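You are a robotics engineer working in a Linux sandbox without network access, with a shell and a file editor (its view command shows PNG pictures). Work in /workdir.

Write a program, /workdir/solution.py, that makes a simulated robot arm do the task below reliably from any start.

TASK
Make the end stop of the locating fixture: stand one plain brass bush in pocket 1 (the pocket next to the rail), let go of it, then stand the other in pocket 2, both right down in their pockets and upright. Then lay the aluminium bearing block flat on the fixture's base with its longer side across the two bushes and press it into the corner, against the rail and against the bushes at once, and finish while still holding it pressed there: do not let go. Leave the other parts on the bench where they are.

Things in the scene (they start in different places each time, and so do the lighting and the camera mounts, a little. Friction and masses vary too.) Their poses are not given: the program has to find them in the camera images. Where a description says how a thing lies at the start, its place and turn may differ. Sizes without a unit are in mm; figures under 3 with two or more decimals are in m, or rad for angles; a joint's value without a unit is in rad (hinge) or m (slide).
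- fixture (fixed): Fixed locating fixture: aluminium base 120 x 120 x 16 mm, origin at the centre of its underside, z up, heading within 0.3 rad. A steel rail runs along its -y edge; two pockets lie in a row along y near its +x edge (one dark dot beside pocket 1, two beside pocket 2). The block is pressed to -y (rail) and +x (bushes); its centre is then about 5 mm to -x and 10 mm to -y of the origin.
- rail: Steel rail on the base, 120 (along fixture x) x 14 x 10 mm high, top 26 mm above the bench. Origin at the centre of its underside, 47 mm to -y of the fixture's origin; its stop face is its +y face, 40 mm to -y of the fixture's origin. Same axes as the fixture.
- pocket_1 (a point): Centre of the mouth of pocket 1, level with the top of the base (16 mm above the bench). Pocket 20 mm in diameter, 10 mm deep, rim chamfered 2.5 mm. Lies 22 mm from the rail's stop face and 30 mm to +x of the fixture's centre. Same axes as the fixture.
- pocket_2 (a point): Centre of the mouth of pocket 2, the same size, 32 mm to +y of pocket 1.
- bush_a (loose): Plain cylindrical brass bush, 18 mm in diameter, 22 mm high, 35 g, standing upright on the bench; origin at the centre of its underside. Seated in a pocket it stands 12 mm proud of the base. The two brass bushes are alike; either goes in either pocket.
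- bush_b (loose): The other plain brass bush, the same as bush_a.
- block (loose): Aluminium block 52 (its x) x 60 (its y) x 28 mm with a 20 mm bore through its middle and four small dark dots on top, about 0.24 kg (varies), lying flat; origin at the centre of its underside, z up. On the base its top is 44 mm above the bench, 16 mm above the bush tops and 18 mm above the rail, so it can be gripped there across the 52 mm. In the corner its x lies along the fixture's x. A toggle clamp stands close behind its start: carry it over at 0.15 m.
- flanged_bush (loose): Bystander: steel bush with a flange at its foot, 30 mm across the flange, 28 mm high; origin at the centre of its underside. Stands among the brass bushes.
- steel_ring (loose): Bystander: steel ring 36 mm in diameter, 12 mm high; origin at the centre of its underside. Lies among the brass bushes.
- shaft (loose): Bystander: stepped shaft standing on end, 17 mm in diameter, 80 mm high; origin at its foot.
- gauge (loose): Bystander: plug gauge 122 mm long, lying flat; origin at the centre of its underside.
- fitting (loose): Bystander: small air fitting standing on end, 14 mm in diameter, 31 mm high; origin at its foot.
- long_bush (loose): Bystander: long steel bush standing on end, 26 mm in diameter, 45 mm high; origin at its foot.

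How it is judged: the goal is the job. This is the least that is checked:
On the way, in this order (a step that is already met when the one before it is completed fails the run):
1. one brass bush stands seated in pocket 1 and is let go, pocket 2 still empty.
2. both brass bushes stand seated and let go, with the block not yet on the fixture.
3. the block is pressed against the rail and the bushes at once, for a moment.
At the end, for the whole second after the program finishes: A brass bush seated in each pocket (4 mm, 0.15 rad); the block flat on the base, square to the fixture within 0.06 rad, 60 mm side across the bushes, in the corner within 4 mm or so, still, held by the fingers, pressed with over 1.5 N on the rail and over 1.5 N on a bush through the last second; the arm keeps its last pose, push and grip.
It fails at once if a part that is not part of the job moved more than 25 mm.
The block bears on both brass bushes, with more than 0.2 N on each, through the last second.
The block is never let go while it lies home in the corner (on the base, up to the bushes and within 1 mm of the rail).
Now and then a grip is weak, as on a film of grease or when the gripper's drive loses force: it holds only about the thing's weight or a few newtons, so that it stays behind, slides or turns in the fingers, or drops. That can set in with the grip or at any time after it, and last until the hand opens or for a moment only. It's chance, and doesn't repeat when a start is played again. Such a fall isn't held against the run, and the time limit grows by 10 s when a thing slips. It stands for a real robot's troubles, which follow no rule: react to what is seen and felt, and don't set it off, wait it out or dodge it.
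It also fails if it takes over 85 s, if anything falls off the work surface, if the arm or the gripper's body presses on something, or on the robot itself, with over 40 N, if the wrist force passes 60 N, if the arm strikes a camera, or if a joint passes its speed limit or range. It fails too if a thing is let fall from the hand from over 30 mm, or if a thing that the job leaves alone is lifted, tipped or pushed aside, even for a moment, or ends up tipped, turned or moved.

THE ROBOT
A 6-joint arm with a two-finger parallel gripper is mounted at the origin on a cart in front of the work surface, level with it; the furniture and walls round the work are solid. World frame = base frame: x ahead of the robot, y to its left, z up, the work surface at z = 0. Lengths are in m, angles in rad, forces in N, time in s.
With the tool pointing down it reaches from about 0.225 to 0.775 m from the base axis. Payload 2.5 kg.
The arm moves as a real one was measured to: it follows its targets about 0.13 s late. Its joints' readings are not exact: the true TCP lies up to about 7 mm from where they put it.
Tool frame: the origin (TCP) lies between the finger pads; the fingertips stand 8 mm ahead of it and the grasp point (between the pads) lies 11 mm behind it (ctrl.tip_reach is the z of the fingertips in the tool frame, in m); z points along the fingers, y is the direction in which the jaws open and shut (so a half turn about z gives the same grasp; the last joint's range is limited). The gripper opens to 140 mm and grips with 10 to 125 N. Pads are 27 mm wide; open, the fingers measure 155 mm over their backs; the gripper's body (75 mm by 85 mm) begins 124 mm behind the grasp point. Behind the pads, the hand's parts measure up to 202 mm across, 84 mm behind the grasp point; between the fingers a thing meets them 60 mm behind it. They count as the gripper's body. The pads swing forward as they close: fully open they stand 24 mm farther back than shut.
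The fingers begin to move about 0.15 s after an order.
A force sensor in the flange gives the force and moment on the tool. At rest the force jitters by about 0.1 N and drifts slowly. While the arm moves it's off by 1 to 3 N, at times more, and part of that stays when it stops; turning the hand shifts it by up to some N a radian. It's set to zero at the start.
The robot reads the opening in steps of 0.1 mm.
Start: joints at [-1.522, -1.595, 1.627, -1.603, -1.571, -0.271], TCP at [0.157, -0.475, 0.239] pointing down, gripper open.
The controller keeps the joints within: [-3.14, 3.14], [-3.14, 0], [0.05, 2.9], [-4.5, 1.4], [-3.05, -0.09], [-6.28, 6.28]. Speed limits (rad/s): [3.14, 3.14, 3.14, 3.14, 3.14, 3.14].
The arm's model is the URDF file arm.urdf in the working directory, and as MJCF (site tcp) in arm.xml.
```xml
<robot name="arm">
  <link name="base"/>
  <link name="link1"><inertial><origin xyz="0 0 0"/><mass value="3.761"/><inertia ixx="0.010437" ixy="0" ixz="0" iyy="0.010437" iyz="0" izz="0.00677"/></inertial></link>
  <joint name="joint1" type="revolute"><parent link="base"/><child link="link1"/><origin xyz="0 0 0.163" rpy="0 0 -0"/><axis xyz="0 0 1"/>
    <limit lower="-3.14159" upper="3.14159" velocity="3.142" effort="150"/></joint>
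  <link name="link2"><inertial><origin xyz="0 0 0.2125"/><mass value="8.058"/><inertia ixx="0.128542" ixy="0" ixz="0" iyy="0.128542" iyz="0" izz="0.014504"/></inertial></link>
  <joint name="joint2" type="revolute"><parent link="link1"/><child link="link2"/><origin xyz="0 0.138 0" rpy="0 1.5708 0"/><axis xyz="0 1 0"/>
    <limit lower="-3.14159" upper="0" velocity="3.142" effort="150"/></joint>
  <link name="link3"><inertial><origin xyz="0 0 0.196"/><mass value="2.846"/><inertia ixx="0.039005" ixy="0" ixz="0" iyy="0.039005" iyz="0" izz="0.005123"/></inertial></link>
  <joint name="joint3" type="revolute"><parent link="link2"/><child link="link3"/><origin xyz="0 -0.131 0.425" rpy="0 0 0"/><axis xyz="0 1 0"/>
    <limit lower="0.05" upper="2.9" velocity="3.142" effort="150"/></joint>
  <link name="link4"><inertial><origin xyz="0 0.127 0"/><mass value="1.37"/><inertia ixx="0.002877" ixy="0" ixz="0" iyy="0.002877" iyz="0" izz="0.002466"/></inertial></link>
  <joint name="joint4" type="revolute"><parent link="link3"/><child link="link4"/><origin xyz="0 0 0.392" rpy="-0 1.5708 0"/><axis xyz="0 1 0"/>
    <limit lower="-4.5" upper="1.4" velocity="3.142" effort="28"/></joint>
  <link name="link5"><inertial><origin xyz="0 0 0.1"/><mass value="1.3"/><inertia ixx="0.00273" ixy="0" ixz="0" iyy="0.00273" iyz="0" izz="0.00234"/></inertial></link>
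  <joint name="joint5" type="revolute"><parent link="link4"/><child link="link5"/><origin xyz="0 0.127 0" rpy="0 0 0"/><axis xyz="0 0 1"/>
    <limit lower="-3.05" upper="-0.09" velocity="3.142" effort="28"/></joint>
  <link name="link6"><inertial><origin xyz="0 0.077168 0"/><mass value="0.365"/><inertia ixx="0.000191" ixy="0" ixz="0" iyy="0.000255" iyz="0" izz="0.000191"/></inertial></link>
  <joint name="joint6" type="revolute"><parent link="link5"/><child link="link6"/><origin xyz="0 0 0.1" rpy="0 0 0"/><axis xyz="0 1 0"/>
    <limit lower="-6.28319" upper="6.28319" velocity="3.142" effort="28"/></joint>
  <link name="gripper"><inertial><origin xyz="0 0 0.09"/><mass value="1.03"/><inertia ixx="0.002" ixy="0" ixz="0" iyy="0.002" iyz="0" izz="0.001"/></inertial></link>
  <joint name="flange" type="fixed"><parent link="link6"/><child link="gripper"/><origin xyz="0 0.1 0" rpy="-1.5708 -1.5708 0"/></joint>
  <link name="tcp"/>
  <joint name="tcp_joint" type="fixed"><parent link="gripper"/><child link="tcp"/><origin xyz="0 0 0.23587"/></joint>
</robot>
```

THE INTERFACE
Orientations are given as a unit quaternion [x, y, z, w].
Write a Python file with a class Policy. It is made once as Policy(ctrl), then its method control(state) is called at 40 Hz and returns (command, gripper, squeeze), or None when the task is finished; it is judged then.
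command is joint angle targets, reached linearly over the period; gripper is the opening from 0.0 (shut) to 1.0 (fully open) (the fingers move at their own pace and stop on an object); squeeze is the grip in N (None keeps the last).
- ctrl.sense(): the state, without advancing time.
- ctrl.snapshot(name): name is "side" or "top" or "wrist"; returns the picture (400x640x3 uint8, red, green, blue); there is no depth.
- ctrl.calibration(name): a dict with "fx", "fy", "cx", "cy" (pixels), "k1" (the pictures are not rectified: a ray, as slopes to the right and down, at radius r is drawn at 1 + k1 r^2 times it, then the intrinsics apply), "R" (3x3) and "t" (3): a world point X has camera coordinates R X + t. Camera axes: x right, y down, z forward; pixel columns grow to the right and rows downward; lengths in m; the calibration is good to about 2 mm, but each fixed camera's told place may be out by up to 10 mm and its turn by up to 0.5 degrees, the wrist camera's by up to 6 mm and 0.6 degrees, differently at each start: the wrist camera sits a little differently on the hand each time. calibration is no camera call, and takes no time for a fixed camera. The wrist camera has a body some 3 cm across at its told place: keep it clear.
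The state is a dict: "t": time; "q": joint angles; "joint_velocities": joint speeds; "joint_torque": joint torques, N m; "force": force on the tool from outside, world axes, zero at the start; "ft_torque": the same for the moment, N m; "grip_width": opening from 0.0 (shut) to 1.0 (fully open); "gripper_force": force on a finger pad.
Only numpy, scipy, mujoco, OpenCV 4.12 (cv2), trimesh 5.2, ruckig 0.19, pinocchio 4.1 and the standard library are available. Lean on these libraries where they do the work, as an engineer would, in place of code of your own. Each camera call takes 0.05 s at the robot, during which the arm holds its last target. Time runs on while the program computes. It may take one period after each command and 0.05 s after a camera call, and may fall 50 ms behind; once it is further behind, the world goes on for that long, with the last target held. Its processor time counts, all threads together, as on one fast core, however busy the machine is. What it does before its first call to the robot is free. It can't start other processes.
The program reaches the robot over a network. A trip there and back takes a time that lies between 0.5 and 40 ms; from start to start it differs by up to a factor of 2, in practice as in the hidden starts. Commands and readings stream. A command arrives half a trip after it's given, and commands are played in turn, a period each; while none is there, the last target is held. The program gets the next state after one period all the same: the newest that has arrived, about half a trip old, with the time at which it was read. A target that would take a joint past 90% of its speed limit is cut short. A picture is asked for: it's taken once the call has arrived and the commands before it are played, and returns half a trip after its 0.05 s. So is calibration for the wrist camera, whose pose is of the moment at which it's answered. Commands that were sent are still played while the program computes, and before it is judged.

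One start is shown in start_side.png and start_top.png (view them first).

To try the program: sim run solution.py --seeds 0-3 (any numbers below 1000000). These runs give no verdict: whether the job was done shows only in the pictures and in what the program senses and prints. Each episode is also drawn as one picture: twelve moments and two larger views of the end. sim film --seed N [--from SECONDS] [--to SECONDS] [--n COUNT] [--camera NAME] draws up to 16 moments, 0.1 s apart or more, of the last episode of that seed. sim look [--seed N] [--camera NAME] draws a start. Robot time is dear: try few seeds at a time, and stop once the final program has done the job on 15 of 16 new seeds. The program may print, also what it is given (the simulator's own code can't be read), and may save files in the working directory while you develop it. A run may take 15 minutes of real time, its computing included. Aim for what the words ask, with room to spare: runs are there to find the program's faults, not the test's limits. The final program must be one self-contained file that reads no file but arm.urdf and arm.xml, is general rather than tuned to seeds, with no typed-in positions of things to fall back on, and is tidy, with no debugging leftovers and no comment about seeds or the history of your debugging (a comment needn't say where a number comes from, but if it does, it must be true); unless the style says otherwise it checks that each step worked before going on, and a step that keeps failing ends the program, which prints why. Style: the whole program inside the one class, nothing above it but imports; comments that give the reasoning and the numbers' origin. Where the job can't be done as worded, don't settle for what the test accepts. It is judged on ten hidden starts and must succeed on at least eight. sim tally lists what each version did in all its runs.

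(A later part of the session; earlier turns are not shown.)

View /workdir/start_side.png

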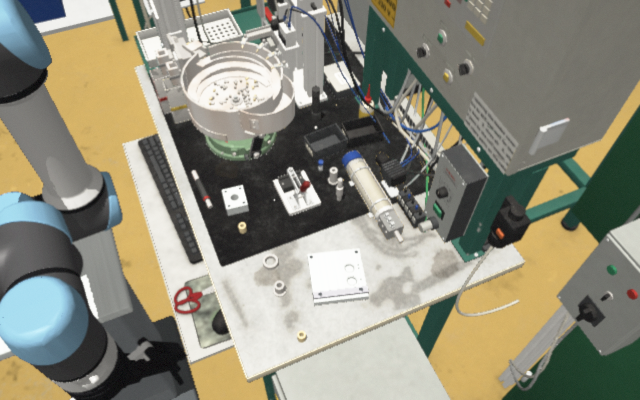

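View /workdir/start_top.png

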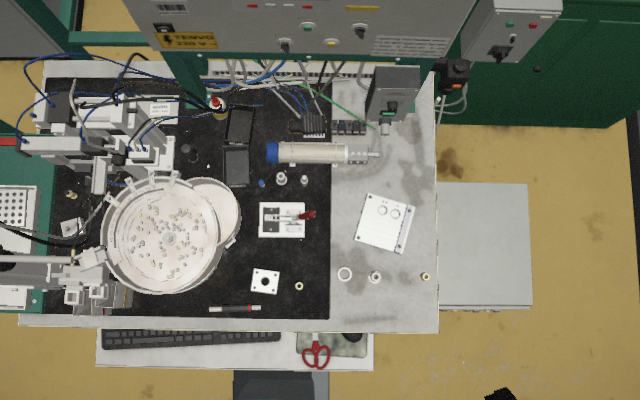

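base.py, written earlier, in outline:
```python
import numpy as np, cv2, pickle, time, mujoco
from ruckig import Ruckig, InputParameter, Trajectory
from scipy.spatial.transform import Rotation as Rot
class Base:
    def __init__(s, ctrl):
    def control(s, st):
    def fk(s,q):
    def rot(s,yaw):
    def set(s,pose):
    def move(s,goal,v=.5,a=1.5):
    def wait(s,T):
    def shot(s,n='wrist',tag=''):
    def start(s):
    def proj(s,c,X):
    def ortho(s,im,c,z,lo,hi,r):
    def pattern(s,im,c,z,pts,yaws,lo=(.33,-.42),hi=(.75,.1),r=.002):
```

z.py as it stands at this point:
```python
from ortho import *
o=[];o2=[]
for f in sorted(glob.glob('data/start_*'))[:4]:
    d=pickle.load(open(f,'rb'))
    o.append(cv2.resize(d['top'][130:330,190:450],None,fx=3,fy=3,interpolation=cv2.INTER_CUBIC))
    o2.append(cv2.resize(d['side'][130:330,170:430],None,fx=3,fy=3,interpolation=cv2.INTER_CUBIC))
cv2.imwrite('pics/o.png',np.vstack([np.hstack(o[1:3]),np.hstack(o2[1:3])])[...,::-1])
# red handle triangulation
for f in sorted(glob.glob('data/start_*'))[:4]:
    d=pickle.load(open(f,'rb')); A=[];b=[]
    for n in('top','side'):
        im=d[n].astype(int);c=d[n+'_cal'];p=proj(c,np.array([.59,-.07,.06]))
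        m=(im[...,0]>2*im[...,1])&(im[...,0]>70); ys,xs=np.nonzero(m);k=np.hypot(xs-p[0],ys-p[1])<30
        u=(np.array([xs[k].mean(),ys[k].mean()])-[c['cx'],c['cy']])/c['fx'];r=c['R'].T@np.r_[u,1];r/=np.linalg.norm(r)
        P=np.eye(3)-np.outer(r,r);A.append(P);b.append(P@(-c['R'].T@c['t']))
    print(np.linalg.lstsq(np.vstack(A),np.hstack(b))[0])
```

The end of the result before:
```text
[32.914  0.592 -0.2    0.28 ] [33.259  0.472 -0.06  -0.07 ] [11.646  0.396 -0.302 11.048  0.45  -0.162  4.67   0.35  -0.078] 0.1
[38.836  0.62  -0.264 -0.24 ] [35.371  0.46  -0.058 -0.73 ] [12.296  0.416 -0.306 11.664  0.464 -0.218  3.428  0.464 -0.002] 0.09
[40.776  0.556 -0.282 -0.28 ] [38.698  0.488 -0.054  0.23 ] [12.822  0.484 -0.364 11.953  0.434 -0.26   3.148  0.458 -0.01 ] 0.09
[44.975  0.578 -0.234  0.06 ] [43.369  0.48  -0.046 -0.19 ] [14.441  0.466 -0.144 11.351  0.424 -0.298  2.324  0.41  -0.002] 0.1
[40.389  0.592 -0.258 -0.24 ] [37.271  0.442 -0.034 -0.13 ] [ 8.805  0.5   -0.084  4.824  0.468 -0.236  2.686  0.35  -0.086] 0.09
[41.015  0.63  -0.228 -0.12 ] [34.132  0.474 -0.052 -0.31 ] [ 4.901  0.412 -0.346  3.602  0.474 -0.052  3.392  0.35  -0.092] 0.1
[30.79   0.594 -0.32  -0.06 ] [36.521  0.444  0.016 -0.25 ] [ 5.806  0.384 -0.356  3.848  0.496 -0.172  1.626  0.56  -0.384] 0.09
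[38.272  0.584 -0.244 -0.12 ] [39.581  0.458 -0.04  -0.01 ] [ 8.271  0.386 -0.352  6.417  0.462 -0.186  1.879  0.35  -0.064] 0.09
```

```bash
cd /workdir; (cat base.py; cat <<'E'
class Policy(Base):
    NAME='p1'
    def run(s):
        s.start(); f,b,B=s.coarse(*s.shot('top')); print(f,b,B); s.shot('side')
        s.g=.3
        def look(p,tag):
            yield from s.move(p); yield from s.wait(.35); s.shot(tag=tag)
        yield from look([.44,-.25,.18,0],'survey')
        yield from look([B[0,1],B[0,2],.07,0],'bush')
        yield from s.move([B[0,1],B[0,2],.16,0])
        yield from look([b[1],b[2],.16,b[3]],'block')
        yield from look([f[1],f[2],.16,f[3]],'fix')
        yield from look([f[1],f[2],.07,f[3]],'fix')
        yield from look([f[1],f[2],.07,f[3]-1.2],'fix')
        s.g=18/140
        yield from look([f[1],f[2],.07,f[3]+1.2],'fix')
        s.g=0
        yield from look([f[1]-.02,f[2],.04,f[3]],'fix')
        F0=s.st['force'].copy()
        while s.st['force'][2]-F0[2]<4 and s.pose[2]>.01:
            s.set(s.pose-[0,0,.01*s.DT,0]); yield
        yield from s.wait(.5); s.shot(tag='touch'); print('touch',s.pose,s.fk(s.st['q'])[0],s.st['force']-F0)
        yield from s.move(s.pose+[0,0,.03,0])
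E
) > probe1.py; time sim run probe1.py --seeds 4-6; ls data pics
```

```text
seed 4: ran (15.22 s, 0.1 s of it while the program computed)
  peaks (forces smoothed over 0.04 s; joint_speed as a share of its limit): {'wrist_N': 19.55, 'joint_speed': 0.6}
  printed:
    [40.38931656  0.592      -0.258      -0.24      ] [ 3.72711258e+01  4.42000000e-01 -3.40000000e-02 -1.30000000e-01] [[ 8.80507088  0.5        -0.084     ]
     [ 4.82396507  0.468      -0.236     ]
     [ 2.68627405  0.35       -0.086     ]]
    touch [ 0.572   -0.258    0.02725 -0.24   ] [ 0.57216086 -0.2580701   0.02838704] [-7.18371867  4.58738924 18.05136746]
seed 5: ran (15.52 s, 0.1 s of it while the program computed)
  peaks (forces smoothed over 0.04 s; joint_speed as a share of its limit): {'wrist_N': 20.66, 'joint_speed': 0.6}
  printed:
    [41.0151062  0.63      -0.228     -0.12     ] [34.13208008  0.474      -0.052      -0.31      ] [[ 4.90149784  0.412      -0.346     ]
     [ 3.60197926  0.474      -0.052     ]
     [ 3.39198065  0.35       -0.092     ]]
    touch [ 0.61    -0.228    0.02725 -0.12   ] [ 0.61017585 -0.22805848  0.02853027] [-6.88263213  4.4258331  18.26467633]
seed 6: ran (16.06 s, 0.09 s of it while the program computed)
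  peaks (forces smoothed over 0.04 s; joint_speed as a share of its limit): {'wrist_N': 21.35, 'joint_speed': 0.6}
  printed:
    [30.78975677  0.594      -0.32       -0.06      ] [ 3.65207672e+01  4.44000000e-01  1.60000000e-02 -2.50000000e-01] [[ 5.80593157  0.384      -0.356     ]
     [ 3.84791565  0.496      -0.172     ]
     [ 1.62626863  0.56       -0.384     ]]
    touch [ 0.574   -0.32     0.02725 -0.06   ] [ 0.57414717 -0.32005778  0.02857577] [-7.62406595  6.19182885 18.50821813]
seed 4 drawn, picture: /workdir/pics/film_11_4.png
seed 5 drawn, picture: /workdir/pics/film_11_5.png
seed 6 drawn, picture: /workdir/pics/film_11_6.png
3 run
data:
p1_12150.pkl
p1_8177.pkl
p1_8520.pkl
start_1799218032250665333.pkl
start_1799218032503068549.pkl
start_1799218032703973388.pkl
start_1799218032804352858.pkl
start_1799218036908130343.pkl
start_1799218037263279772.pkl
start_1799218037322194450.pkl
start_1799218037728797476.pkl

pics:
film_11_4.png
film_11_5.png
film_11_6.png
look_1.png
look_2.png
o.png

real	0m20.288s
user	0m0.021s
sys	0m0.008s
```

```bash
cd /workdir; cat > z.py <<'E'
import pickle,cv2,numpy as np
from base import *
np.set_printoptions(precision=3,suppress=True,linewidth=150)
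d=pickle.load(open('data/p1_8520.pkl','rb'))
ims=[s['im'] for s in d['shots'] if s['n']=='wrist']
cv2.imwrite('pics/o.png',np.vstack([np.hstack(ims[i:i+3]) for i in(0,3,6)])[...,::-1])
b=Base.__new__(Base);b.m=mujoco.MjModel.from_xml_path('arm.xml'); b.d=mujoco.MjData(b.m)
for st,q,p,g in d['log'][-90:-5]: print(round(st['t'],3),p[2]*1e3,(b.fk(st['q'])[0]-p[:3])*1e3,st['force'],st['ft_torque'],round(st['grip_width']*140,1),round(st['gripper_force'],1))
for s in d['shots']: print(s['st']['t'],(b.fk(s['st']['q'])[0]-s['pose'][:3])*1e3,s['st']['force'],s['st']['grip_width']*140)
E
python z.py
```

View /workdir/pics/o.png

View /workdir/pics/film_11_5.png

```text
11.833 39.99999999999998 [ 0.008 -0.003  0.014] [ 0.679 -0.083  0.344] [-0.006 -0.073 -0.016] 0.0 0.0
11.858 39.99999999999998 [0.001 0.001 0.004] [ 0.515 -0.456  0.279] [-0.006 -0.068 -0.02 ] 0.0 0.0
11.883 39.99999999999998 [ 0.001 -0.008  0.009] [ 0.712 -0.364  0.566] [-0.017 -0.062 -0.032] 0.0 0.0
11.908 39.74999999999998 [-0.002 -0.006  0.25 ] [ 0.673 -0.608  0.232] [-0.01  -0.078 -0.033] 0.0 0.0
12.0 39.49999999999998 [ 0.    -0.012  0.509] [ 0.863 -0.42   0.231] [-0.    -0.079 -0.023] 0.0 0.0
12.025 39.24999999999998 [-0.001  0.003  0.746] [ 0.787 -0.218  0.258] [-0.004 -0.079 -0.019] 0.0 0.0
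12.05 38.99999999999998 [ 0.01  -0.018  0.98 ] [ 0.796 -0.2    0.536] [ 0.003 -0.071 -0.018] 0.0 0.0
12.075 38.74999999999998 [ 0.018 -0.005  1.158] [ 0.851 -0.094  0.251] [-0.007 -0.079 -0.034] 0.0 0.0
12.1 38.49999999999998 [ 0.024 -0.022  1.297] [ 1.005 -0.176  0.47 ] [-0.014 -0.087 -0.024] 0.0 0.0
12.125 38.24999999999998 [ 0.018 -0.018  1.385] [ 1.276 -0.456  0.378] [-0.018 -0.092 -0.035] 0.0 0.0
12.15 37.99999999999998 [ 0.017 -0.009  1.446] [ 0.96  -0.474  0.728] [-0.025 -0.079 -0.042] 0.0 0.0
12.175 37.74999999999998 [ 0.016 -0.003  1.489] [ 1.236 -0.513  0.257] [-0.018 -0.089 -0.031] 0.0 0.0
12.2 37.49999999999998 [ 0.018 -0.019  1.532] [ 1.337 -0.176  0.481] [ 0.017 -0.097 -0.029] 0.0 0.0
12.225 37.24999999999998 [ 0.01  -0.013  1.538] [1.72  0.115 0.538] [ 0.015 -0.118 -0.028] 0.0 0.0
12.25 36.99999999999998 [0.011 0.    1.552] [ 1.504 -0.197  0.414] [-0.006 -0.107 -0.036] 0.0 0.0
12.275 36.74999999999998 [ 0.008 -0.012  1.55 ] [ 1.265 -0.544  0.327] [-0.031 -0.101 -0.043] 0.0 0.0
12.3 36.49999999999998 [0.006 0.007 1.552] [ 0.641 -0.186  0.201] [-0.028 -0.077 -0.035] 0.0 0.0
12.325 36.24999999999998 [ 0.005 -0.001  1.561] [ 0.699 -0.415  0.327] [-0.022 -0.072 -0.033] 0.0 0.0
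12.35 35.99999999999998 [ 0.001 -0.003  1.55 ] [ 0.707 -0.123  0.035] [-0.009 -0.081 -0.032] 0.0 0.0
12.375 35.74999999999998 [ 0.004 -0.018  1.565] [ 1.074 -0.316  0.206] [ 0.008 -0.087 -0.031] 0.0 0.0
12.4 35.49999999999998 [0.007 0.002 1.569] [ 1.387 -0.539  0.436] [-0.012 -0.088 -0.036] 0.0 0.0
12.425 35.24999999999998 [0.003 0.005 1.562] [ 1.453 -0.312  0.213] [-0.018 -0.103 -0.041] 0.0 0.0
12.45 34.99999999999998 [-0.005 -0.004  1.551] [ 1.589 -0.596 -0.242] [-0.017 -0.106 -0.053] 0.0 0.0
12.475 34.74999999999998 [-0.005  0.005  1.552] [1.542 0.018 0.197] [-0.002 -0.116 -0.036] 0.0 0.0
12.5 34.49999999999997 [0.006 0.003 1.557] [ 1.434 -0.229  0.015] [ 0.002 -0.105 -0.026] 0.0 0.0
12.525 34.24999999999997 [-0.006  0.006  1.555] [ 1.185 -0.537  0.057] [-0.008 -0.094 -0.034] 0.0 0.0
12.55 33.99999999999997 [-0.001  0.003  1.555] [ 0.913 -0.533 -0.098] [-0.009 -0.081 -0.022] 0.0 0.0
12.575 33.74999999999997 [-0.    -0.002  1.561] [ 0.614 -0.316  0.361] [-0.009 -0.09  -0.035] 0.0 0.0
12.6 33.49999999999997 [ 0.003 -0.009  1.565] [ 1.125 -0.447  0.731] [-0.016 -0.112 -0.04 ] 0.0 0.0
12.625 33.24999999999997 [0.    0.007 1.557] [ 1.028 -0.738  0.988] [-0.013 -0.111 -0.04 ] 0.0 0.0
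12.65 32.99999999999997 [0.007 0.002 1.569] [ 1.236 -0.732  0.766] [-0.012 -0.106 -0.047] 0.0 0.0
12.675 32.74999999999997 [ 0.001 -0.008  1.56 ] [ 1.237 -0.701  0.58 ] [-0.027 -0.114 -0.048] 0.0 0.0
12.7 32.49999999999997 [ 0.    -0.007  1.573] [ 1.151 -0.474  0.544] [-0.014 -0.111 -0.044] 0.0 0.0
12.725 32.24999999999997 [ 0.001 -0.003  1.564] [ 1.28  -0.494  0.81 ] [-0.002 -0.113 -0.027] 0.0 0.0
12.75 31.99999999999997 [-0.003 -0.005  1.555] [ 0.926 -0.175  0.454] [ 0.008 -0.077 -0.03 ] 0.0 0.0
12.775 31.74999999999997 [0.002 0.001 1.558] [ 0.894 -0.347  1.075] [ 0.01  -0.096 -0.017] 0.0 0.0
12.8 31.49999999999997 [-0.     0.007  1.559] [ 1.077 -0.327  1.074] [ 0.019 -0.108 -0.023] 0.0 0.0
12.825 31.24999999999997 [-0.001  0.007  1.558] [ 0.842 -0.22   0.654] [ 0.01  -0.09  -0.024] 0.0 0.0
12.85 30.99999999999997 [-0.006 -0.003  1.553] [ 1.005 -0.137  0.813] [ 0.008 -0.099 -0.023] 0.0 0.0
12.875 30.74999999999997 [-0.     0.007  1.56 ] [1.072 0.181 0.512] [ 0.019 -0.112 -0.017] 0.0 0.0
12.9 30.49999999999997 [0.002 0.001 1.564] [ 1.019 -0.007  0.372] [ 0.013 -0.123 -0.031] 0.0 0.0
12.925 30.24999999999997 [-0.     0.007  1.562] [ 1.485 -0.109  0.72 ] [ 0.017 -0.113 -0.031] 0.0 0.0
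12.95 29.99999999999997 [-0.004 -0.005  1.554] [ 1.279 -0.223  0.353] [ 0.008 -0.122 -0.04 ] 0.0 0.0
12.975 29.74999999999997 [-0.002 -0.006  1.565] [ 1.462 -0.215  0.425] [ 0.025 -0.126 -0.029] 0.0 0.0
13.0 29.49999999999997 [0.002 0.001 1.554] [ 1.271 -0.371  0.247] [ 0.001 -0.112 -0.039] 0.0 0.0
13.025 29.24999999999997 [0.01  0.001 1.567] [ 1.032 -0.039  0.254] [-0.003 -0.105 -0.04 ] 0.0 0.0
13.05 28.99999999999997 [0.003 0.005 1.557] [ 1.254 -0.008  0.242] [ 0.004 -0.095 -0.034] 0.0 0.0
13.075 28.74999999999997 [ 0.    -0.002  1.564] [ 1.462 -0.102  0.506] [-0.    -0.116 -0.031] 0.0 0.0
13.1 28.49999999999997 [-0.001 -0.002  1.559] [ 1.027  0.085 -0.01 ] [-0.013 -0.094 -0.039] 0.0 0.0
13.125 28.249999999999968 [0.005 0.003 1.564] [ 1.029 -0.347 -0.31 ] [-0.032 -0.088 -0.047] 0.0 0.0
13.15 27.999999999999968 [ 0.003 -0.009  1.561] [ 0.813 -0.418 -0.143] [-0.028 -0.083 -0.045] 0.0 0.0
13.175 27.749999999999968 [-0.001  0.011  1.547] [ 1.078 -0.747 -0.134] [-0.024 -0.092 -0.045] 0.0 0.0
13.2 27.499999999999968 [-0.003 -0.     1.559] [ 1.543 -0.128 -0.403] [-0.011 -0.105 -0.038] 0.0 0.0
13.225 27.249999999999968 [-0.001  0.007  1.548] [ 1.294 -0.362  0.249] [-0.017 -0.111 -0.045] 0.0 0.1
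13.25 27.249999999999968 [ 0.062 -0.037  1.413] [-0.933  0.861  6.464] [ 0.441  0.614 -0.054] 0.0 2.9
13.275 27.249999999999968 [ 0.1   -0.029  1.363] [-2.374  1.741 10.569] [ 0.783  1.254 -0.079] 0.0 5.0
13.3 27.249999999999968 [ 0.119 -0.037  1.32 ] [-3.798  2.678 14.005] [ 1.014  1.703 -0.08 ] 0.0 6.9
13.325 27.249999999999968 [ 0.141 -0.057  1.309] [-4.466  3.006 15.765] [ 1.176  2.039 -0.089] 0.0 8.0
13.35 27.249999999999968 [ 0.16  -0.051  1.297] [-5.151  3.603 17.133] [ 1.275  2.263 -0.087] 0.0 8.6
13.375 27.249999999999968 [ 0.162 -0.044  1.29 ] [-5.657  3.736 17.7  ] [ 1.329  2.396 -0.087] 0.0 8.9
13.4 27.249999999999968 [ 0.16  -0.066  1.282] [-5.849  3.78  18.039] [ 1.364  2.473 -0.083] 0.0 9.1
13.425 27.249999999999968 [ 0.162 -0.049  1.281] [-5.95   3.722 18.175] [ 1.382  2.526 -0.087] 0.0 9.2
13.45 27.249999999999968 [ 0.171 -0.06   1.285] [-6.096  3.784 18.379] [ 1.395  2.554 -0.101] 0.0 9.2
13.475 27.249999999999968 [ 0.168 -0.049  1.276] [-6.045  3.829 18.709] [ 1.397  2.586 -0.083] 0.0 9.2
13.5 27.249999999999968 [ 0.166 -0.061  1.277] [-6.248  3.736 18.581] [ 1.411  2.593 -0.088] 0.0 9.3
13.525 27.249999999999968 [ 0.178 -0.051  1.287] [-6.313  3.859 18.565] [ 1.408  2.602 -0.079] 0.0 9.3
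13.55 27.249999999999968 [ 0.177 -0.055  1.287] [-6.334  3.963 18.386] [ 1.423  2.614 -0.09 ] 0.0 9.3
13.575 27.249999999999968 [ 0.169 -0.059  1.279] [-6.324  3.681 18.407] [ 1.42   2.608 -0.087] 0.0 9.3
13.6 27.249999999999968 [ 0.169 -0.068  1.283] [-6.382  3.876 18.58 ] [ 1.418  2.614 -0.081] 0.0 9.3
13.625 27.249999999999968 [ 0.175 -0.053  1.279] [-6.312  3.526 18.709] [ 1.424  2.615 -0.086] 0.0 9.3
13.65 27.249999999999968 [ 0.177 -0.059  1.288] [-6.248  3.854 18.473] [ 1.42   2.619 -0.089] 0.0 9.3
13.675 27.249999999999968 [ 0.174 -0.057  1.287] [-6.234  3.803 18.522] [ 1.421  2.612 -0.084] 0.0 9.3
13.7 27.249999999999968 [ 0.174 -0.067  1.296] [-6.207  4.011 18.276] [ 1.424  2.613 -0.082] 0.0 9.3
13.725 27.249999999999968 [ 0.174 -0.053  1.287] [-6.406  4.136 18.512] [ 1.424  2.619 -0.094] 0.0 9.3
13.75 27.289062499999968 [ 0.176 -0.058  1.241] [-6.209  3.817 18.497] [ 1.417  2.624 -0.091] 0.0 9.3
13.842 27.562499999999968 [ 0.172 -0.061  0.96 ] [-6.048  3.689 18.548] [ 1.422  2.621 -0.093] 0.0 9.3
13.867 28.30468749999997 [ 0.17  -0.06   0.224] [-6.139  3.895 18.396] [ 1.422  2.621 -0.096] 0.0 9.3
13.892 29.749999999999968 [ 0.173 -0.062 -1.209] [-6.387  3.686 18.101] [ 1.392  2.566 -0.087] 0.0 9.1
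13.917 32.05468749999997 [ 0.167 -0.053 -3.492] [-5.503  3.504 16.356] [ 1.25   2.327 -0.087] 0.0 8.2
13.942 35.06249999999997 [ 0.12  -0.027 -6.434] [-3.968  2.289 11.366] [ 0.91   1.761 -0.082] 0.0 5.7
13.967 38.53906249999997 [ 0.068 -0.008 -9.761] [-0.142  0.161  2.69 ] [ 0.221  0.462 -0.06 ] -0.0 1.2
13.992 42.24999999999997 [ -0.007   0.041 -13.144] [ 1.656 -0.846 -0.671] [-0.04  -0.148 -0.053] -0.0 0.0
14.017 45.960937499999964 [ -0.133   0.095 -16.034] [ 1.808 -0.351 -1.292] [-0.019 -0.115 -0.045] -0.0 0.0
14.042 49.437499999999964 [ -0.211   0.145 -18.051] [ 1.222 -0.363 -2.229] [-0.033 -0.075 -0.037] -0.0 0.0
14.067 52.445312499999964 [ -0.267   0.157 -19.001] [ 1.053 -0.625 -2.127] [-0.029 -0.076 -0.055] -0.0 0.0
0.0583 [-0.006  0.002 -0.006] [-0.008 -0.162 -0.097] 140.04899999999998
0.2167 [-0.012  0.004 -0.007] [-0.02  -0.334 -0.137] 140.04899999999998
1.6167 [-0.015 -0.007 -0.004] [ 0.688 -1.018  0.136] 42.003
2.6833 [0.001 0.005 0.011] [ 0.921 -0.185  0.625] 42.003
4.7 [-0.    -0.014  0.002] [ 1.845 -0.97   0.774] 42.003
5.8917 [-0.025  0.012 -0.027] [ 1.415 -0.562  0.029] 42.003
6.8917 [-0.004 -0.001  0.02 ] [ 1.651 -0.803  0.508] 42.003
8.3667 [-0.003  0.    -0.003] [ 2.907 -1.333  0.63 ] 42.003
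10.5083 [0.003 0.009 0.001] [-0.508 -1.359  0.278] 18.017999999999997
11.975 [ 0.001 -0.003  0.008] [ 0.962 -0.189  0.496] 0.0
13.8167 [ 0.177 -0.05   1.287] [-6.357  3.843 18.651] 0.0
```

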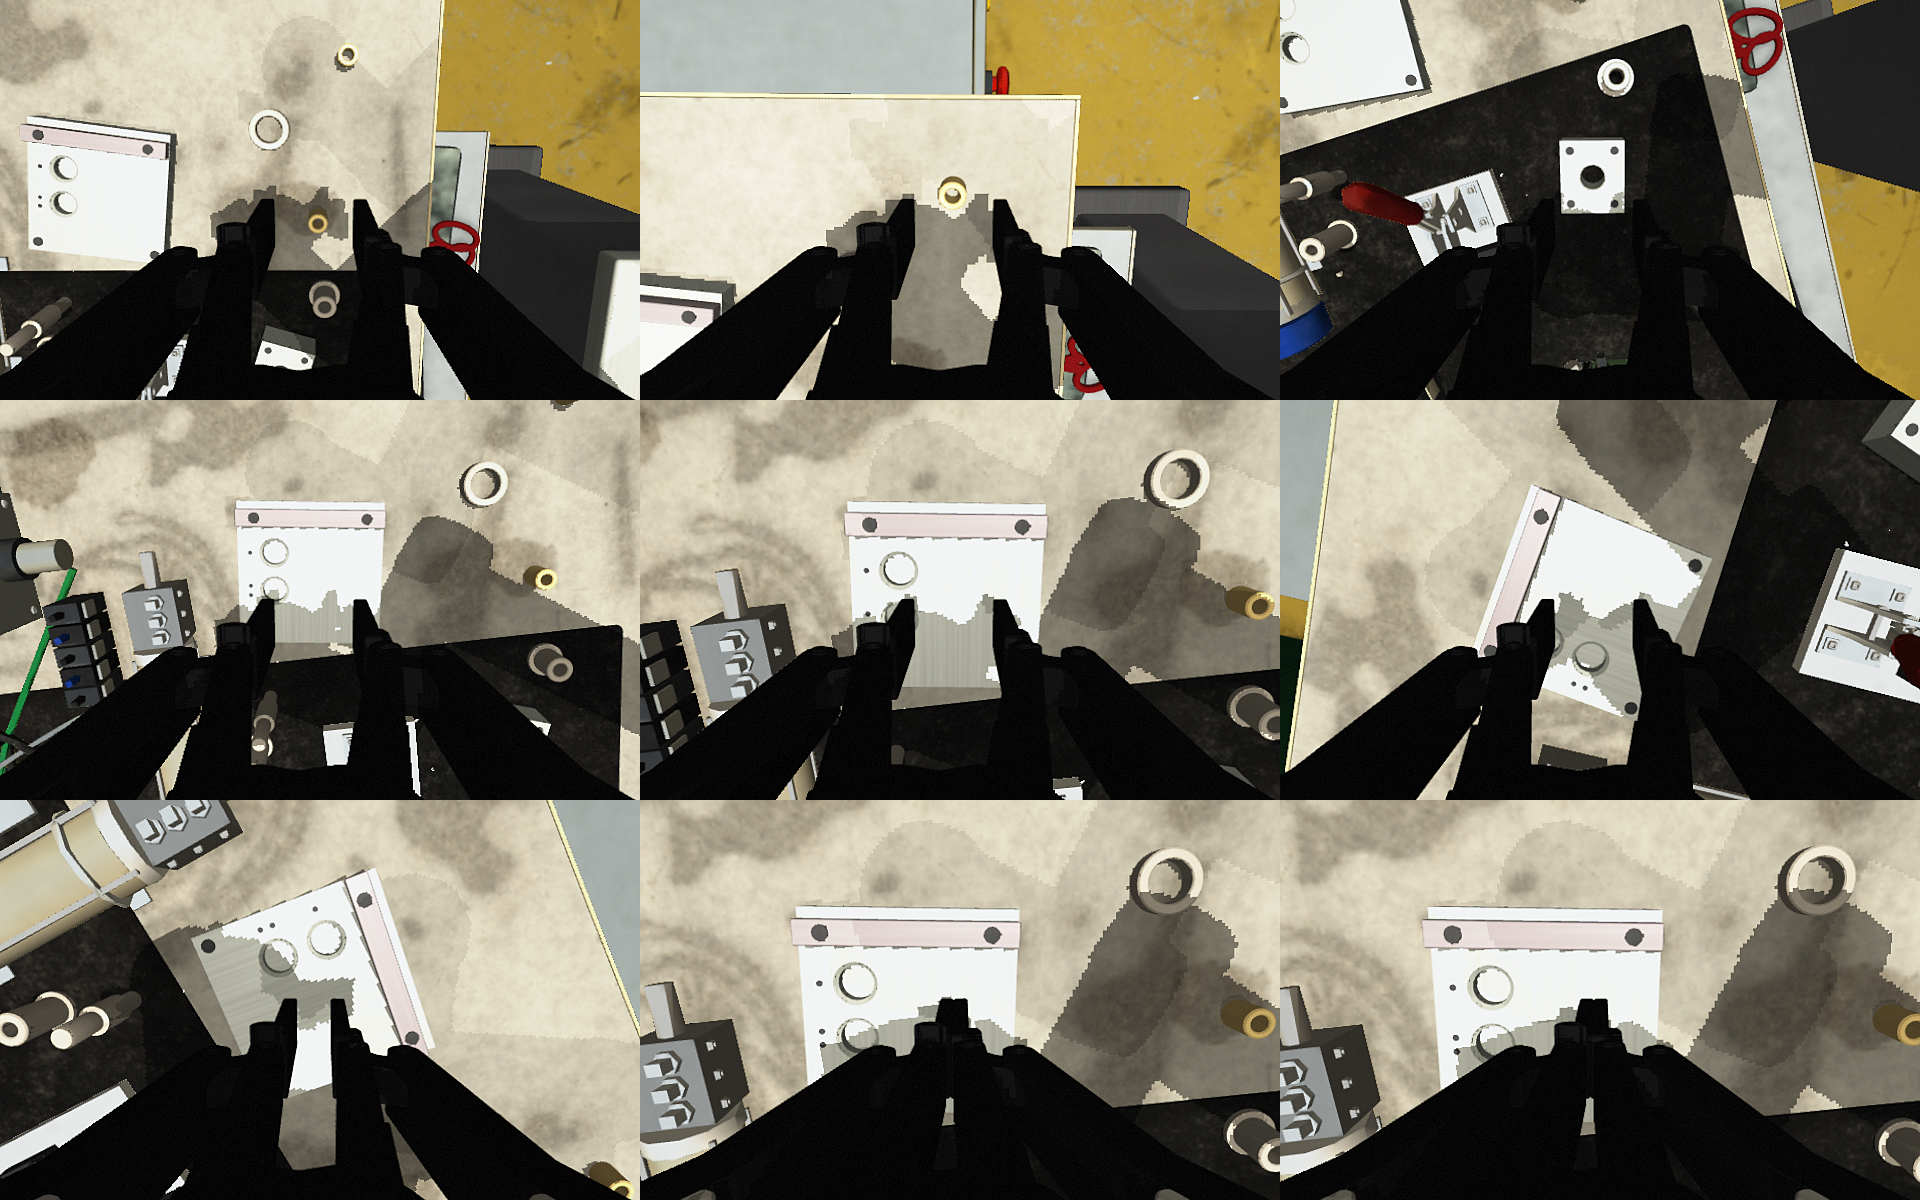

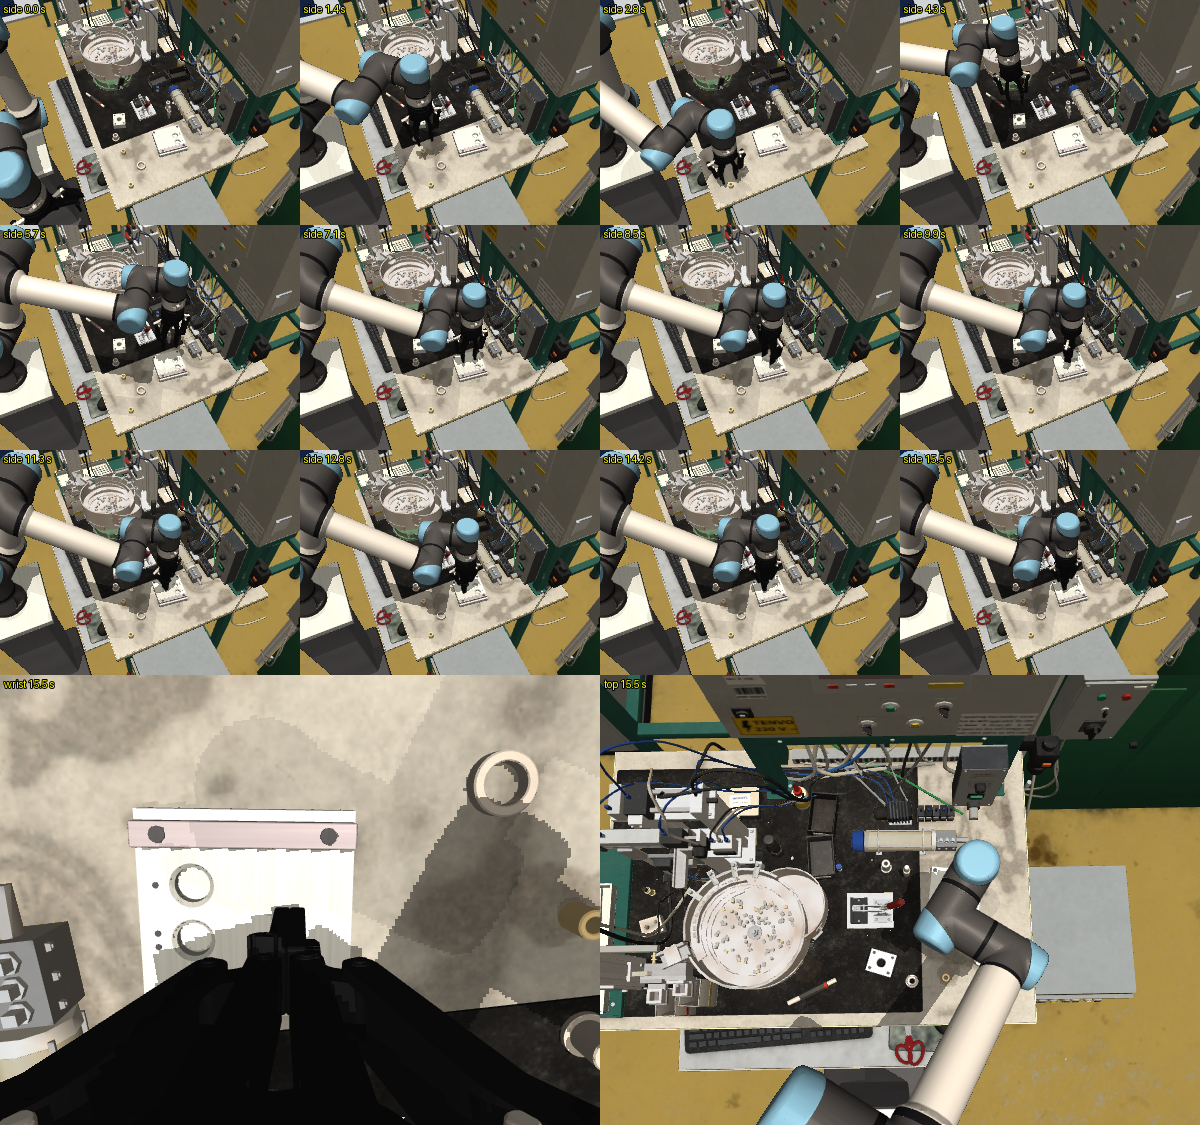

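```bash
cd /workdir; cat > ba.py <<'E'
from base import *
import glob
from scipy.optimize import least_squares
np.set_printoptions(precision=2,suppress=True,linewidth=170)
b=Base.__new__(Base);b.m=mujoco.MjModel.from_xml_path('arm.xml'); b.d=mujoco.MjData(b.m)
L=np.array([[52,52,16],[-52,52,16],[45,-47,26],[-45,-47,26],[48,-18,16],[48,11,16],[48,17,16]])*1e-3
RAD=np.array([4.5,4.5,4.5,4.5,1.5,1.5,1.5])*1e-3
def blobs(im):
    g=im.astype('f4').mean(-1); cl=cv2.morphologyEx(g,cv2.MORPH_CLOSE,cv2.getStructuringElement(2,(23,23)))
    n,lab,st,cen=cv2.connectedComponentsWithStats((g<.6*cl).astype('u1')); out=[]
    for i in range(1,n):
        x,y,w,h,a=st[i]
        if a<4 or a>350 or max(w,h)>1.5*min(w,h) or a<.62*w*h or x<3 or y<3: continue
        sl=np.s_[y-3:y+h+3,x-3:x+w+3]; m=cv2.dilate((lab[sl]==i).astype('u1'),np.ones((3,3)))>0
        bg=np.percentile(g[sl][~m],25); dk=np.percentile(g[sl][lab[sl]==i],30)
        if bg<80: continue
        W=np.clip((bg-g[sl])/(bg-dk),0,1)*m; M=cv2.moments(W.astype('f4'))
        out.append((x-3+M['m10']/M['m00'],y-3+M['m01']/M['m00'],np.sqrt(M['m00']/np.pi),dk,bg))
    return np.array(out)
def place(f,P): return P@Rot.from_euler('z',f[3]).as_matrix().T+f[:3]
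if __name__=='__main__':
  runs=[]
  for fn in sorted(glob.glob('data/p1_*')):
    d=pickle.load(open(fn,'rb')); f,_,_=b.coarse(d['shots'][0]['im'],d['shots'][0]['cal']); f=np.r_[f[1:3],0,f[3]]; obs=[]
    for s in d['shots'][2:-1]:
        B=blobs(s['im']); p=b.proj(s['cal'],place(f,L)); D=np.linalg.norm(p[:4,None]-B[None,:,:2],axis=2)+100*(B[:,2]<3.5)
        ok=D.min(1)<25
        if ok.sum()<2: continue
        p+=(B[D.argmin(1),:2]-p[:4])[ok].mean(0); D=np.linalg.norm(p[:,None]-B[None,:,:2],axis=2)
        for i in range(7):
            if D[i].min()<5 and (B[D[i].argmin(),2]>3.5)==(i<4) and D[:,D[i].argmin()].argmin()==i: obs.append((s,i,B[D[i].argmin()]))
    runs.append((f,obs)); print(len(obs))
  def cam(s,x):
    p,R=b.fk(s['st']['q']); c=dict(s['cal']); Rc=R.T@c['R'].T; pc=R.T@(-c['R'].T@c['t']-p)
    p,R=b.fk(s['st']['q']+x[6:12]); Rw=R@Rot.from_rotvec(x[3:6]).as_matrix()@Rc; c['R']=Rw.T; c['t']=-Rw.T@(p+R@(pc+x[:3])); return c
  def res(x,show=False):
    LL=L+x[:21].reshape(7,3); r=[x[:21]/np.tile([.003,.003,.0005],7)*.3]
    for k,(f,obs) in enumerate(runs):
        y=x[21+16*k:37+16*k]; r.append(y[:12]/np.r_[[.004]*3,[.007]*3,[.004]*6]*.3); r.append([y[14]/.003*.3])
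        for s,i,o in obs:
            c=cam(s,y); X=place(f+y[12:],LL[i]); e=b.proj(c,X)-o[:2]; r.append(e)
            if show: print(k,s['pose'],i,e,o[2]*(c['R']@X+c['t'])[2]/c['fx']*1e3,o[3:])
    return np.concatenate(r)
  x=least_squares(res,np.zeros(21+16*len(runs)),x_scale=.001,loss='soft_l1').x; res(x,True)
  print((L+x[:21].reshape(7,3))*1e3); print(x[21:].reshape(-1,16)*1e3)
  # rectified close view
  f,obs=runs[1]; y=x[37:53]; o=[]
  for s in (obs[0][0],obs[-7][0]):
    c=cam(s,y); g=np.arange(-.07,.07,.0002); X=np.stack(np.broadcast_arrays(g[None,:],-g[:,None],.016),-1); p=b.proj(c,place(f+y[12:],X.reshape(-1,3))).reshape(700,700,2).astype('f4')
    im=cv2.remap(s['im'],p[...,0],p[...,1],cv2.INTER_CUBIC); cv2.rectangle(im,(50,50),(650,650),(255,0,0))
    for yy in(-18,14): cv2.circle(im,(500,350-yy*5),62,(255,0,0))
    o.append(im)
  cv2.imwrite('pics/o.png',np.hstack(o)[...,::-1])
E
python ba.py
```

View /workdir/pics/o.png

```text
21
16
25
0 [ 0.44 -0.25  0.18  0.  ] 0 [-0.07  0.06] 4.4057361776445 [ 70.5  230.67]
0 [ 0.44 -0.25  0.18  0.  ] 1 [ 0.04 -0.04] 4.351123199422198 [ 80.4  231.67]
0 [ 0.44 -0.25  0.18  0.  ] 2 [ 0.07 -0.04] 4.679169526669074 [ 73.67 214.67]
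0 [ 0.44 -0.25  0.18  0.  ] 3 [ 0.12 -0.09] 4.614546506488664 [ 83.53 228.75]
0 [ 0.44 -0.25  0.18  0.  ] 4 [0.09 0.06] 1.7626407466977017 [ 63.17 229.67]
0 [ 0.44 -0.25  0.18  0.  ] 5 [-0.1   0.03] 1.742244585154378 [ 60.   230.33]
0 [ 0.44 -0.25  0.18  0.  ] 6 [-0.06  0.02] 1.7907350906705475 [ 64.1  230.33]
0 [ 0.59 -0.32  0.16 -0.06] 2 [ 0.07 -0.  ] 4.422488747947831 [ 72.   202.67]
0 [ 0.59 -0.32  0.16 -0.06] 3 [0.   0.04] 4.412870789729754 [ 64.33 192.  ]
0 [ 0.59 -0.32  0.16 -0.06] 4 [-0.02 -0.06] 1.692598584115177 [ 55.87 203.33]
0 [ 0.59 -0.32  0.07 -0.06] 2 [ 0.08 -0.02] 4.41686077449919 [ 70.47 198.67]
0 [ 0.59 -0.32  0.07 -0.06] 3 [0.01 0.01] 4.471527514252693 [ 64.67 186.67]
0 [ 0.59 -0.32  0.07 -1.26] 1 [-0.   -0.08] 4.320514117974285 [ 34.   134.33]
0 [ 0.59 -0.32  0.07 -1.26] 3 [-0.08  0.13] 4.506918207035006 [ 73.1  198.33]
0 [ 0.59 -0.32  0.07  1.14] 0 [-0.02 -0.04] 4.327782111166862 [ 50.33 185.  ]
0 [ 0.59 -0.32  0.07  1.14] 2 [0.04 0.07] 4.435839189783877 [ 60.   182.67]
0 [ 0.59 -0.32  0.07  1.14] 4 [ 0.01 -0.01] 1.7478856158488922 [ 54.87 185.33]
0 [ 0.59 -0.32  0.07  1.14] 5 [-0.06 -0.05] 1.7299511500297848 [ 51.07 186.  ]
0 [ 0.59 -0.32  0.07  1.14] 6 [-0.07 -0.02] 1.6980730317589225 [ 43.93 185.5 ]
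0 [ 0.57 -0.32  0.04 -0.06] 2 [0.02 0.02] 4.485150512417392 [ 66.7  192.33]
0 [ 0.57 -0.32  0.04 -0.06] 3 [-0.05 -0.  ] 4.456698996720885 [ 65.   186.42]
1 [ 0.44 -0.25  0.18 -0.  ] 0 [0.02 0.05] 4.305423701460852 [ 85.13 243.33]
1 [ 0.44 -0.25  0.18 -0.  ] 1 [-0.07  0.01] 4.171071103316455 [ 92.33 243.33]
1 [ 0.44 -0.25  0.18 -0.  ] 2 [ 0.03 -0.01] 4.6089037844680325 [ 90.4 219.5]
1 [ 0.44 -0.25  0.18 -0.  ] 3 [-0.05 -0.18] 4.3670826280925334 [ 87.8 211.5]
1 [ 0.44 -0.25  0.18 -0.  ] 5 [0.05 0.03] 1.6066963525261697 [ 75.27 243.33]
1 [ 0.44 -0.25  0.18 -0.  ] 6 [0.   0.05] 1.7517867230782624 [ 79.63 243.33]
1 [ 0.59 -0.26  0.16 -0.24] 2 [0.03 0.05] 4.37988034251182 [111.27 240.67]
1 [ 0.59 -0.26  0.16 -0.24] 3 [ 0.09 -0.02] 4.391629631713513 [ 62.8  129.17]
1 [ 0.59 -0.26  0.16 -0.24] 4 [-0.16  0.04] 1.6940883939339337 [ 94.   247.67]
1 [ 0.59 -0.26  0.16 -0.24] 5 [ 0.1  -0.03] 1.5535744161071023 [ 80.67 248.  ]
1 [ 0.59 -0.26  0.16 -0.24] 6 [-0.04  0.04] 1.5067851491353283 [ 82.33 247.33]
1 [ 0.59 -0.26  0.07 -1.44] 0 [-0.11 -0.13] 4.134406347166922 [ 92.83 245.25]
1 [ 0.59 -0.26  0.07 -1.44] 1 [0.18 0.03] 4.125828603268821 [ 97.   175.67]
1 [ 0.59 -0.26  0.07 -1.44] 3 [0.   0.08] 4.385048019479317 [ 59.   132.67]
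1 [ 0.59 -0.26  0.07 -1.44] 5 [-0.06  0.01] 1.6344546982270411 [ 86.9 246. ]
1 [ 0.59 -0.26  0.07 -1.44] 6 [-0.04 -0.01] 1.6616516622989654 [ 89.27 246.33]
2 [ 0.44 -0.25  0.18 -0.  ] 0 [-0.09  0.11] 4.312029936186789 [ 74.   241.33]
2 [ 0.44 -0.25  0.18 -0.  ] 2 [-0.01 -0.11] 4.626661365498452 [ 75.83 211.33]
2 [ 0.44 -0.25  0.18 -0.  ] 3 [0.02 0.05] 4.38570058921252 [ 83.33 224.33]
2 [ 0.44 -0.25  0.18 -0.  ] 4 [-0.05  0.01] 1.7377638445240882 [ 58.53 242.  ]
2 [ 0.44 -0.25  0.18 -0.  ] 5 [ 0.04 -0.04] 1.6155469257916706 [ 60.67 242.  ]
2 [ 0.44 -0.25  0.18 -0.  ] 6 [0.04 0.02] 1.7250875805298074 [ 62.37 242.  ]
2 [ 0.63 -0.23  0.16 -0.12] 2 [ 0.02 -0.05] 4.393806289956471 [ 82.6  222.33]
2 [ 0.63 -0.23  0.16 -0.12] 3 [0.09 0.07] 4.303929163416284 [ 82.73 231.  ]
2 [ 0.63 -0.23  0.16 -0.12] 4 [ 0.08 -0.01] 1.5660254415368577 [ 77.53 244.33]
2 [ 0.63 -0.23  0.16 -0.12] 5 [-0.04  0.05] 1.5056516849050183 [ 70.27 244.33]
2 [ 0.63 -0.23  0.16 -0.12] 6 [ 0.07 -0.06] 1.5165188989557101 [ 69.5  244.33]
2 [ 0.63 -0.23  0.07 -0.12] 2 [-0.09  0.03] 4.434442197027488 [ 84.6  219.92]
2 [ 0.63 -0.23  0.07 -0.12] 3 [0.07 0.04] 4.43367201585867 [ 84.67 227.42]
2 [ 0.63 -0.23  0.07 -1.32] 0 [ 0.02 -0.04] 4.133157258568662 [ 41.67 136.17]
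2 [ 0.63 -0.23  0.07 -1.32] 1 [-0.15  0.05] 4.20035531070209 [ 47.33 176.67]
2 [ 0.63 -0.23  0.07 -1.32] 3 [0.02 0.  ] 4.445688231508078 [ 88.   235.67]
2 [ 0.63 -0.23  0.07 -1.32] 5 [ 0.08 -0.03] 1.5682086848787717 [ 71.83 243.67]
2 [ 0.63 -0.23  0.07 -1.32] 6 [-0.03 -0.07] 1.6295101167619563 [ 75.87 243.67]
2 [ 0.63 -0.23  0.07  1.08] 0 [0.03 0.01] 4.378308332062797 [ 45.53 175.17]
2 [ 0.63 -0.23  0.07  1.08] 2 [-0.12 -0.1 ] 4.42698851314236 [ 90.7  233.42]
2 [ 0.63 -0.23  0.07  1.08] 4 [0.03 0.04] 1.6051868845600263 [ 89. 244.]
2 [ 0.63 -0.23  0.07  1.08] 5 [ 0.07 -0.01] 1.6330890788475556 [ 90.33 244.  ]
2 [ 0.63 -0.23  0.07  1.08] 6 [ 0.03 -0.01] 1.6012990938333003 [ 84.6 244. ]
2 [ 0.61 -0.23  0.04 -0.12] 2 [-0.09  0.03] 4.504903786766975 [ 88.33 225.67]
2 [ 0.61 -0.23  0.04 -0.12] 3 [0.01 0.02] 4.42328363830447 [ 86.33 228.33]
[[ 51.22  52.05  15.95]
 [-53.04  51.91  15.99]
 [ 44.16 -47.04  26.09]
 [-46.01 -46.95  25.86]
 [ 49.21 -18.03  16.03]
 [ 49.23  10.03  16.08]
 [ 49.25  18.04  16.06]]
[[  0.01  -2.69   3.82  -2.69   0.09   4.64   0.     2.46   1.85   2.13  -1.08   1.31  -2.04   1.45   2.11 -18.22]
 [ -2.39  -0.73  -0.88  -1.53   1.41   6.03   0.     1.08   0.53   1.29  -0.13   1.89  12.45  -8.27  -0.49 -12.42]
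 [ -4.69  -2.11   0.59   1.27  -2.23  -1.62   0.     1.44  -0.03   3.36  -0.1   -0.64   4.8   -3.11   0.33 -11.  ]]
```

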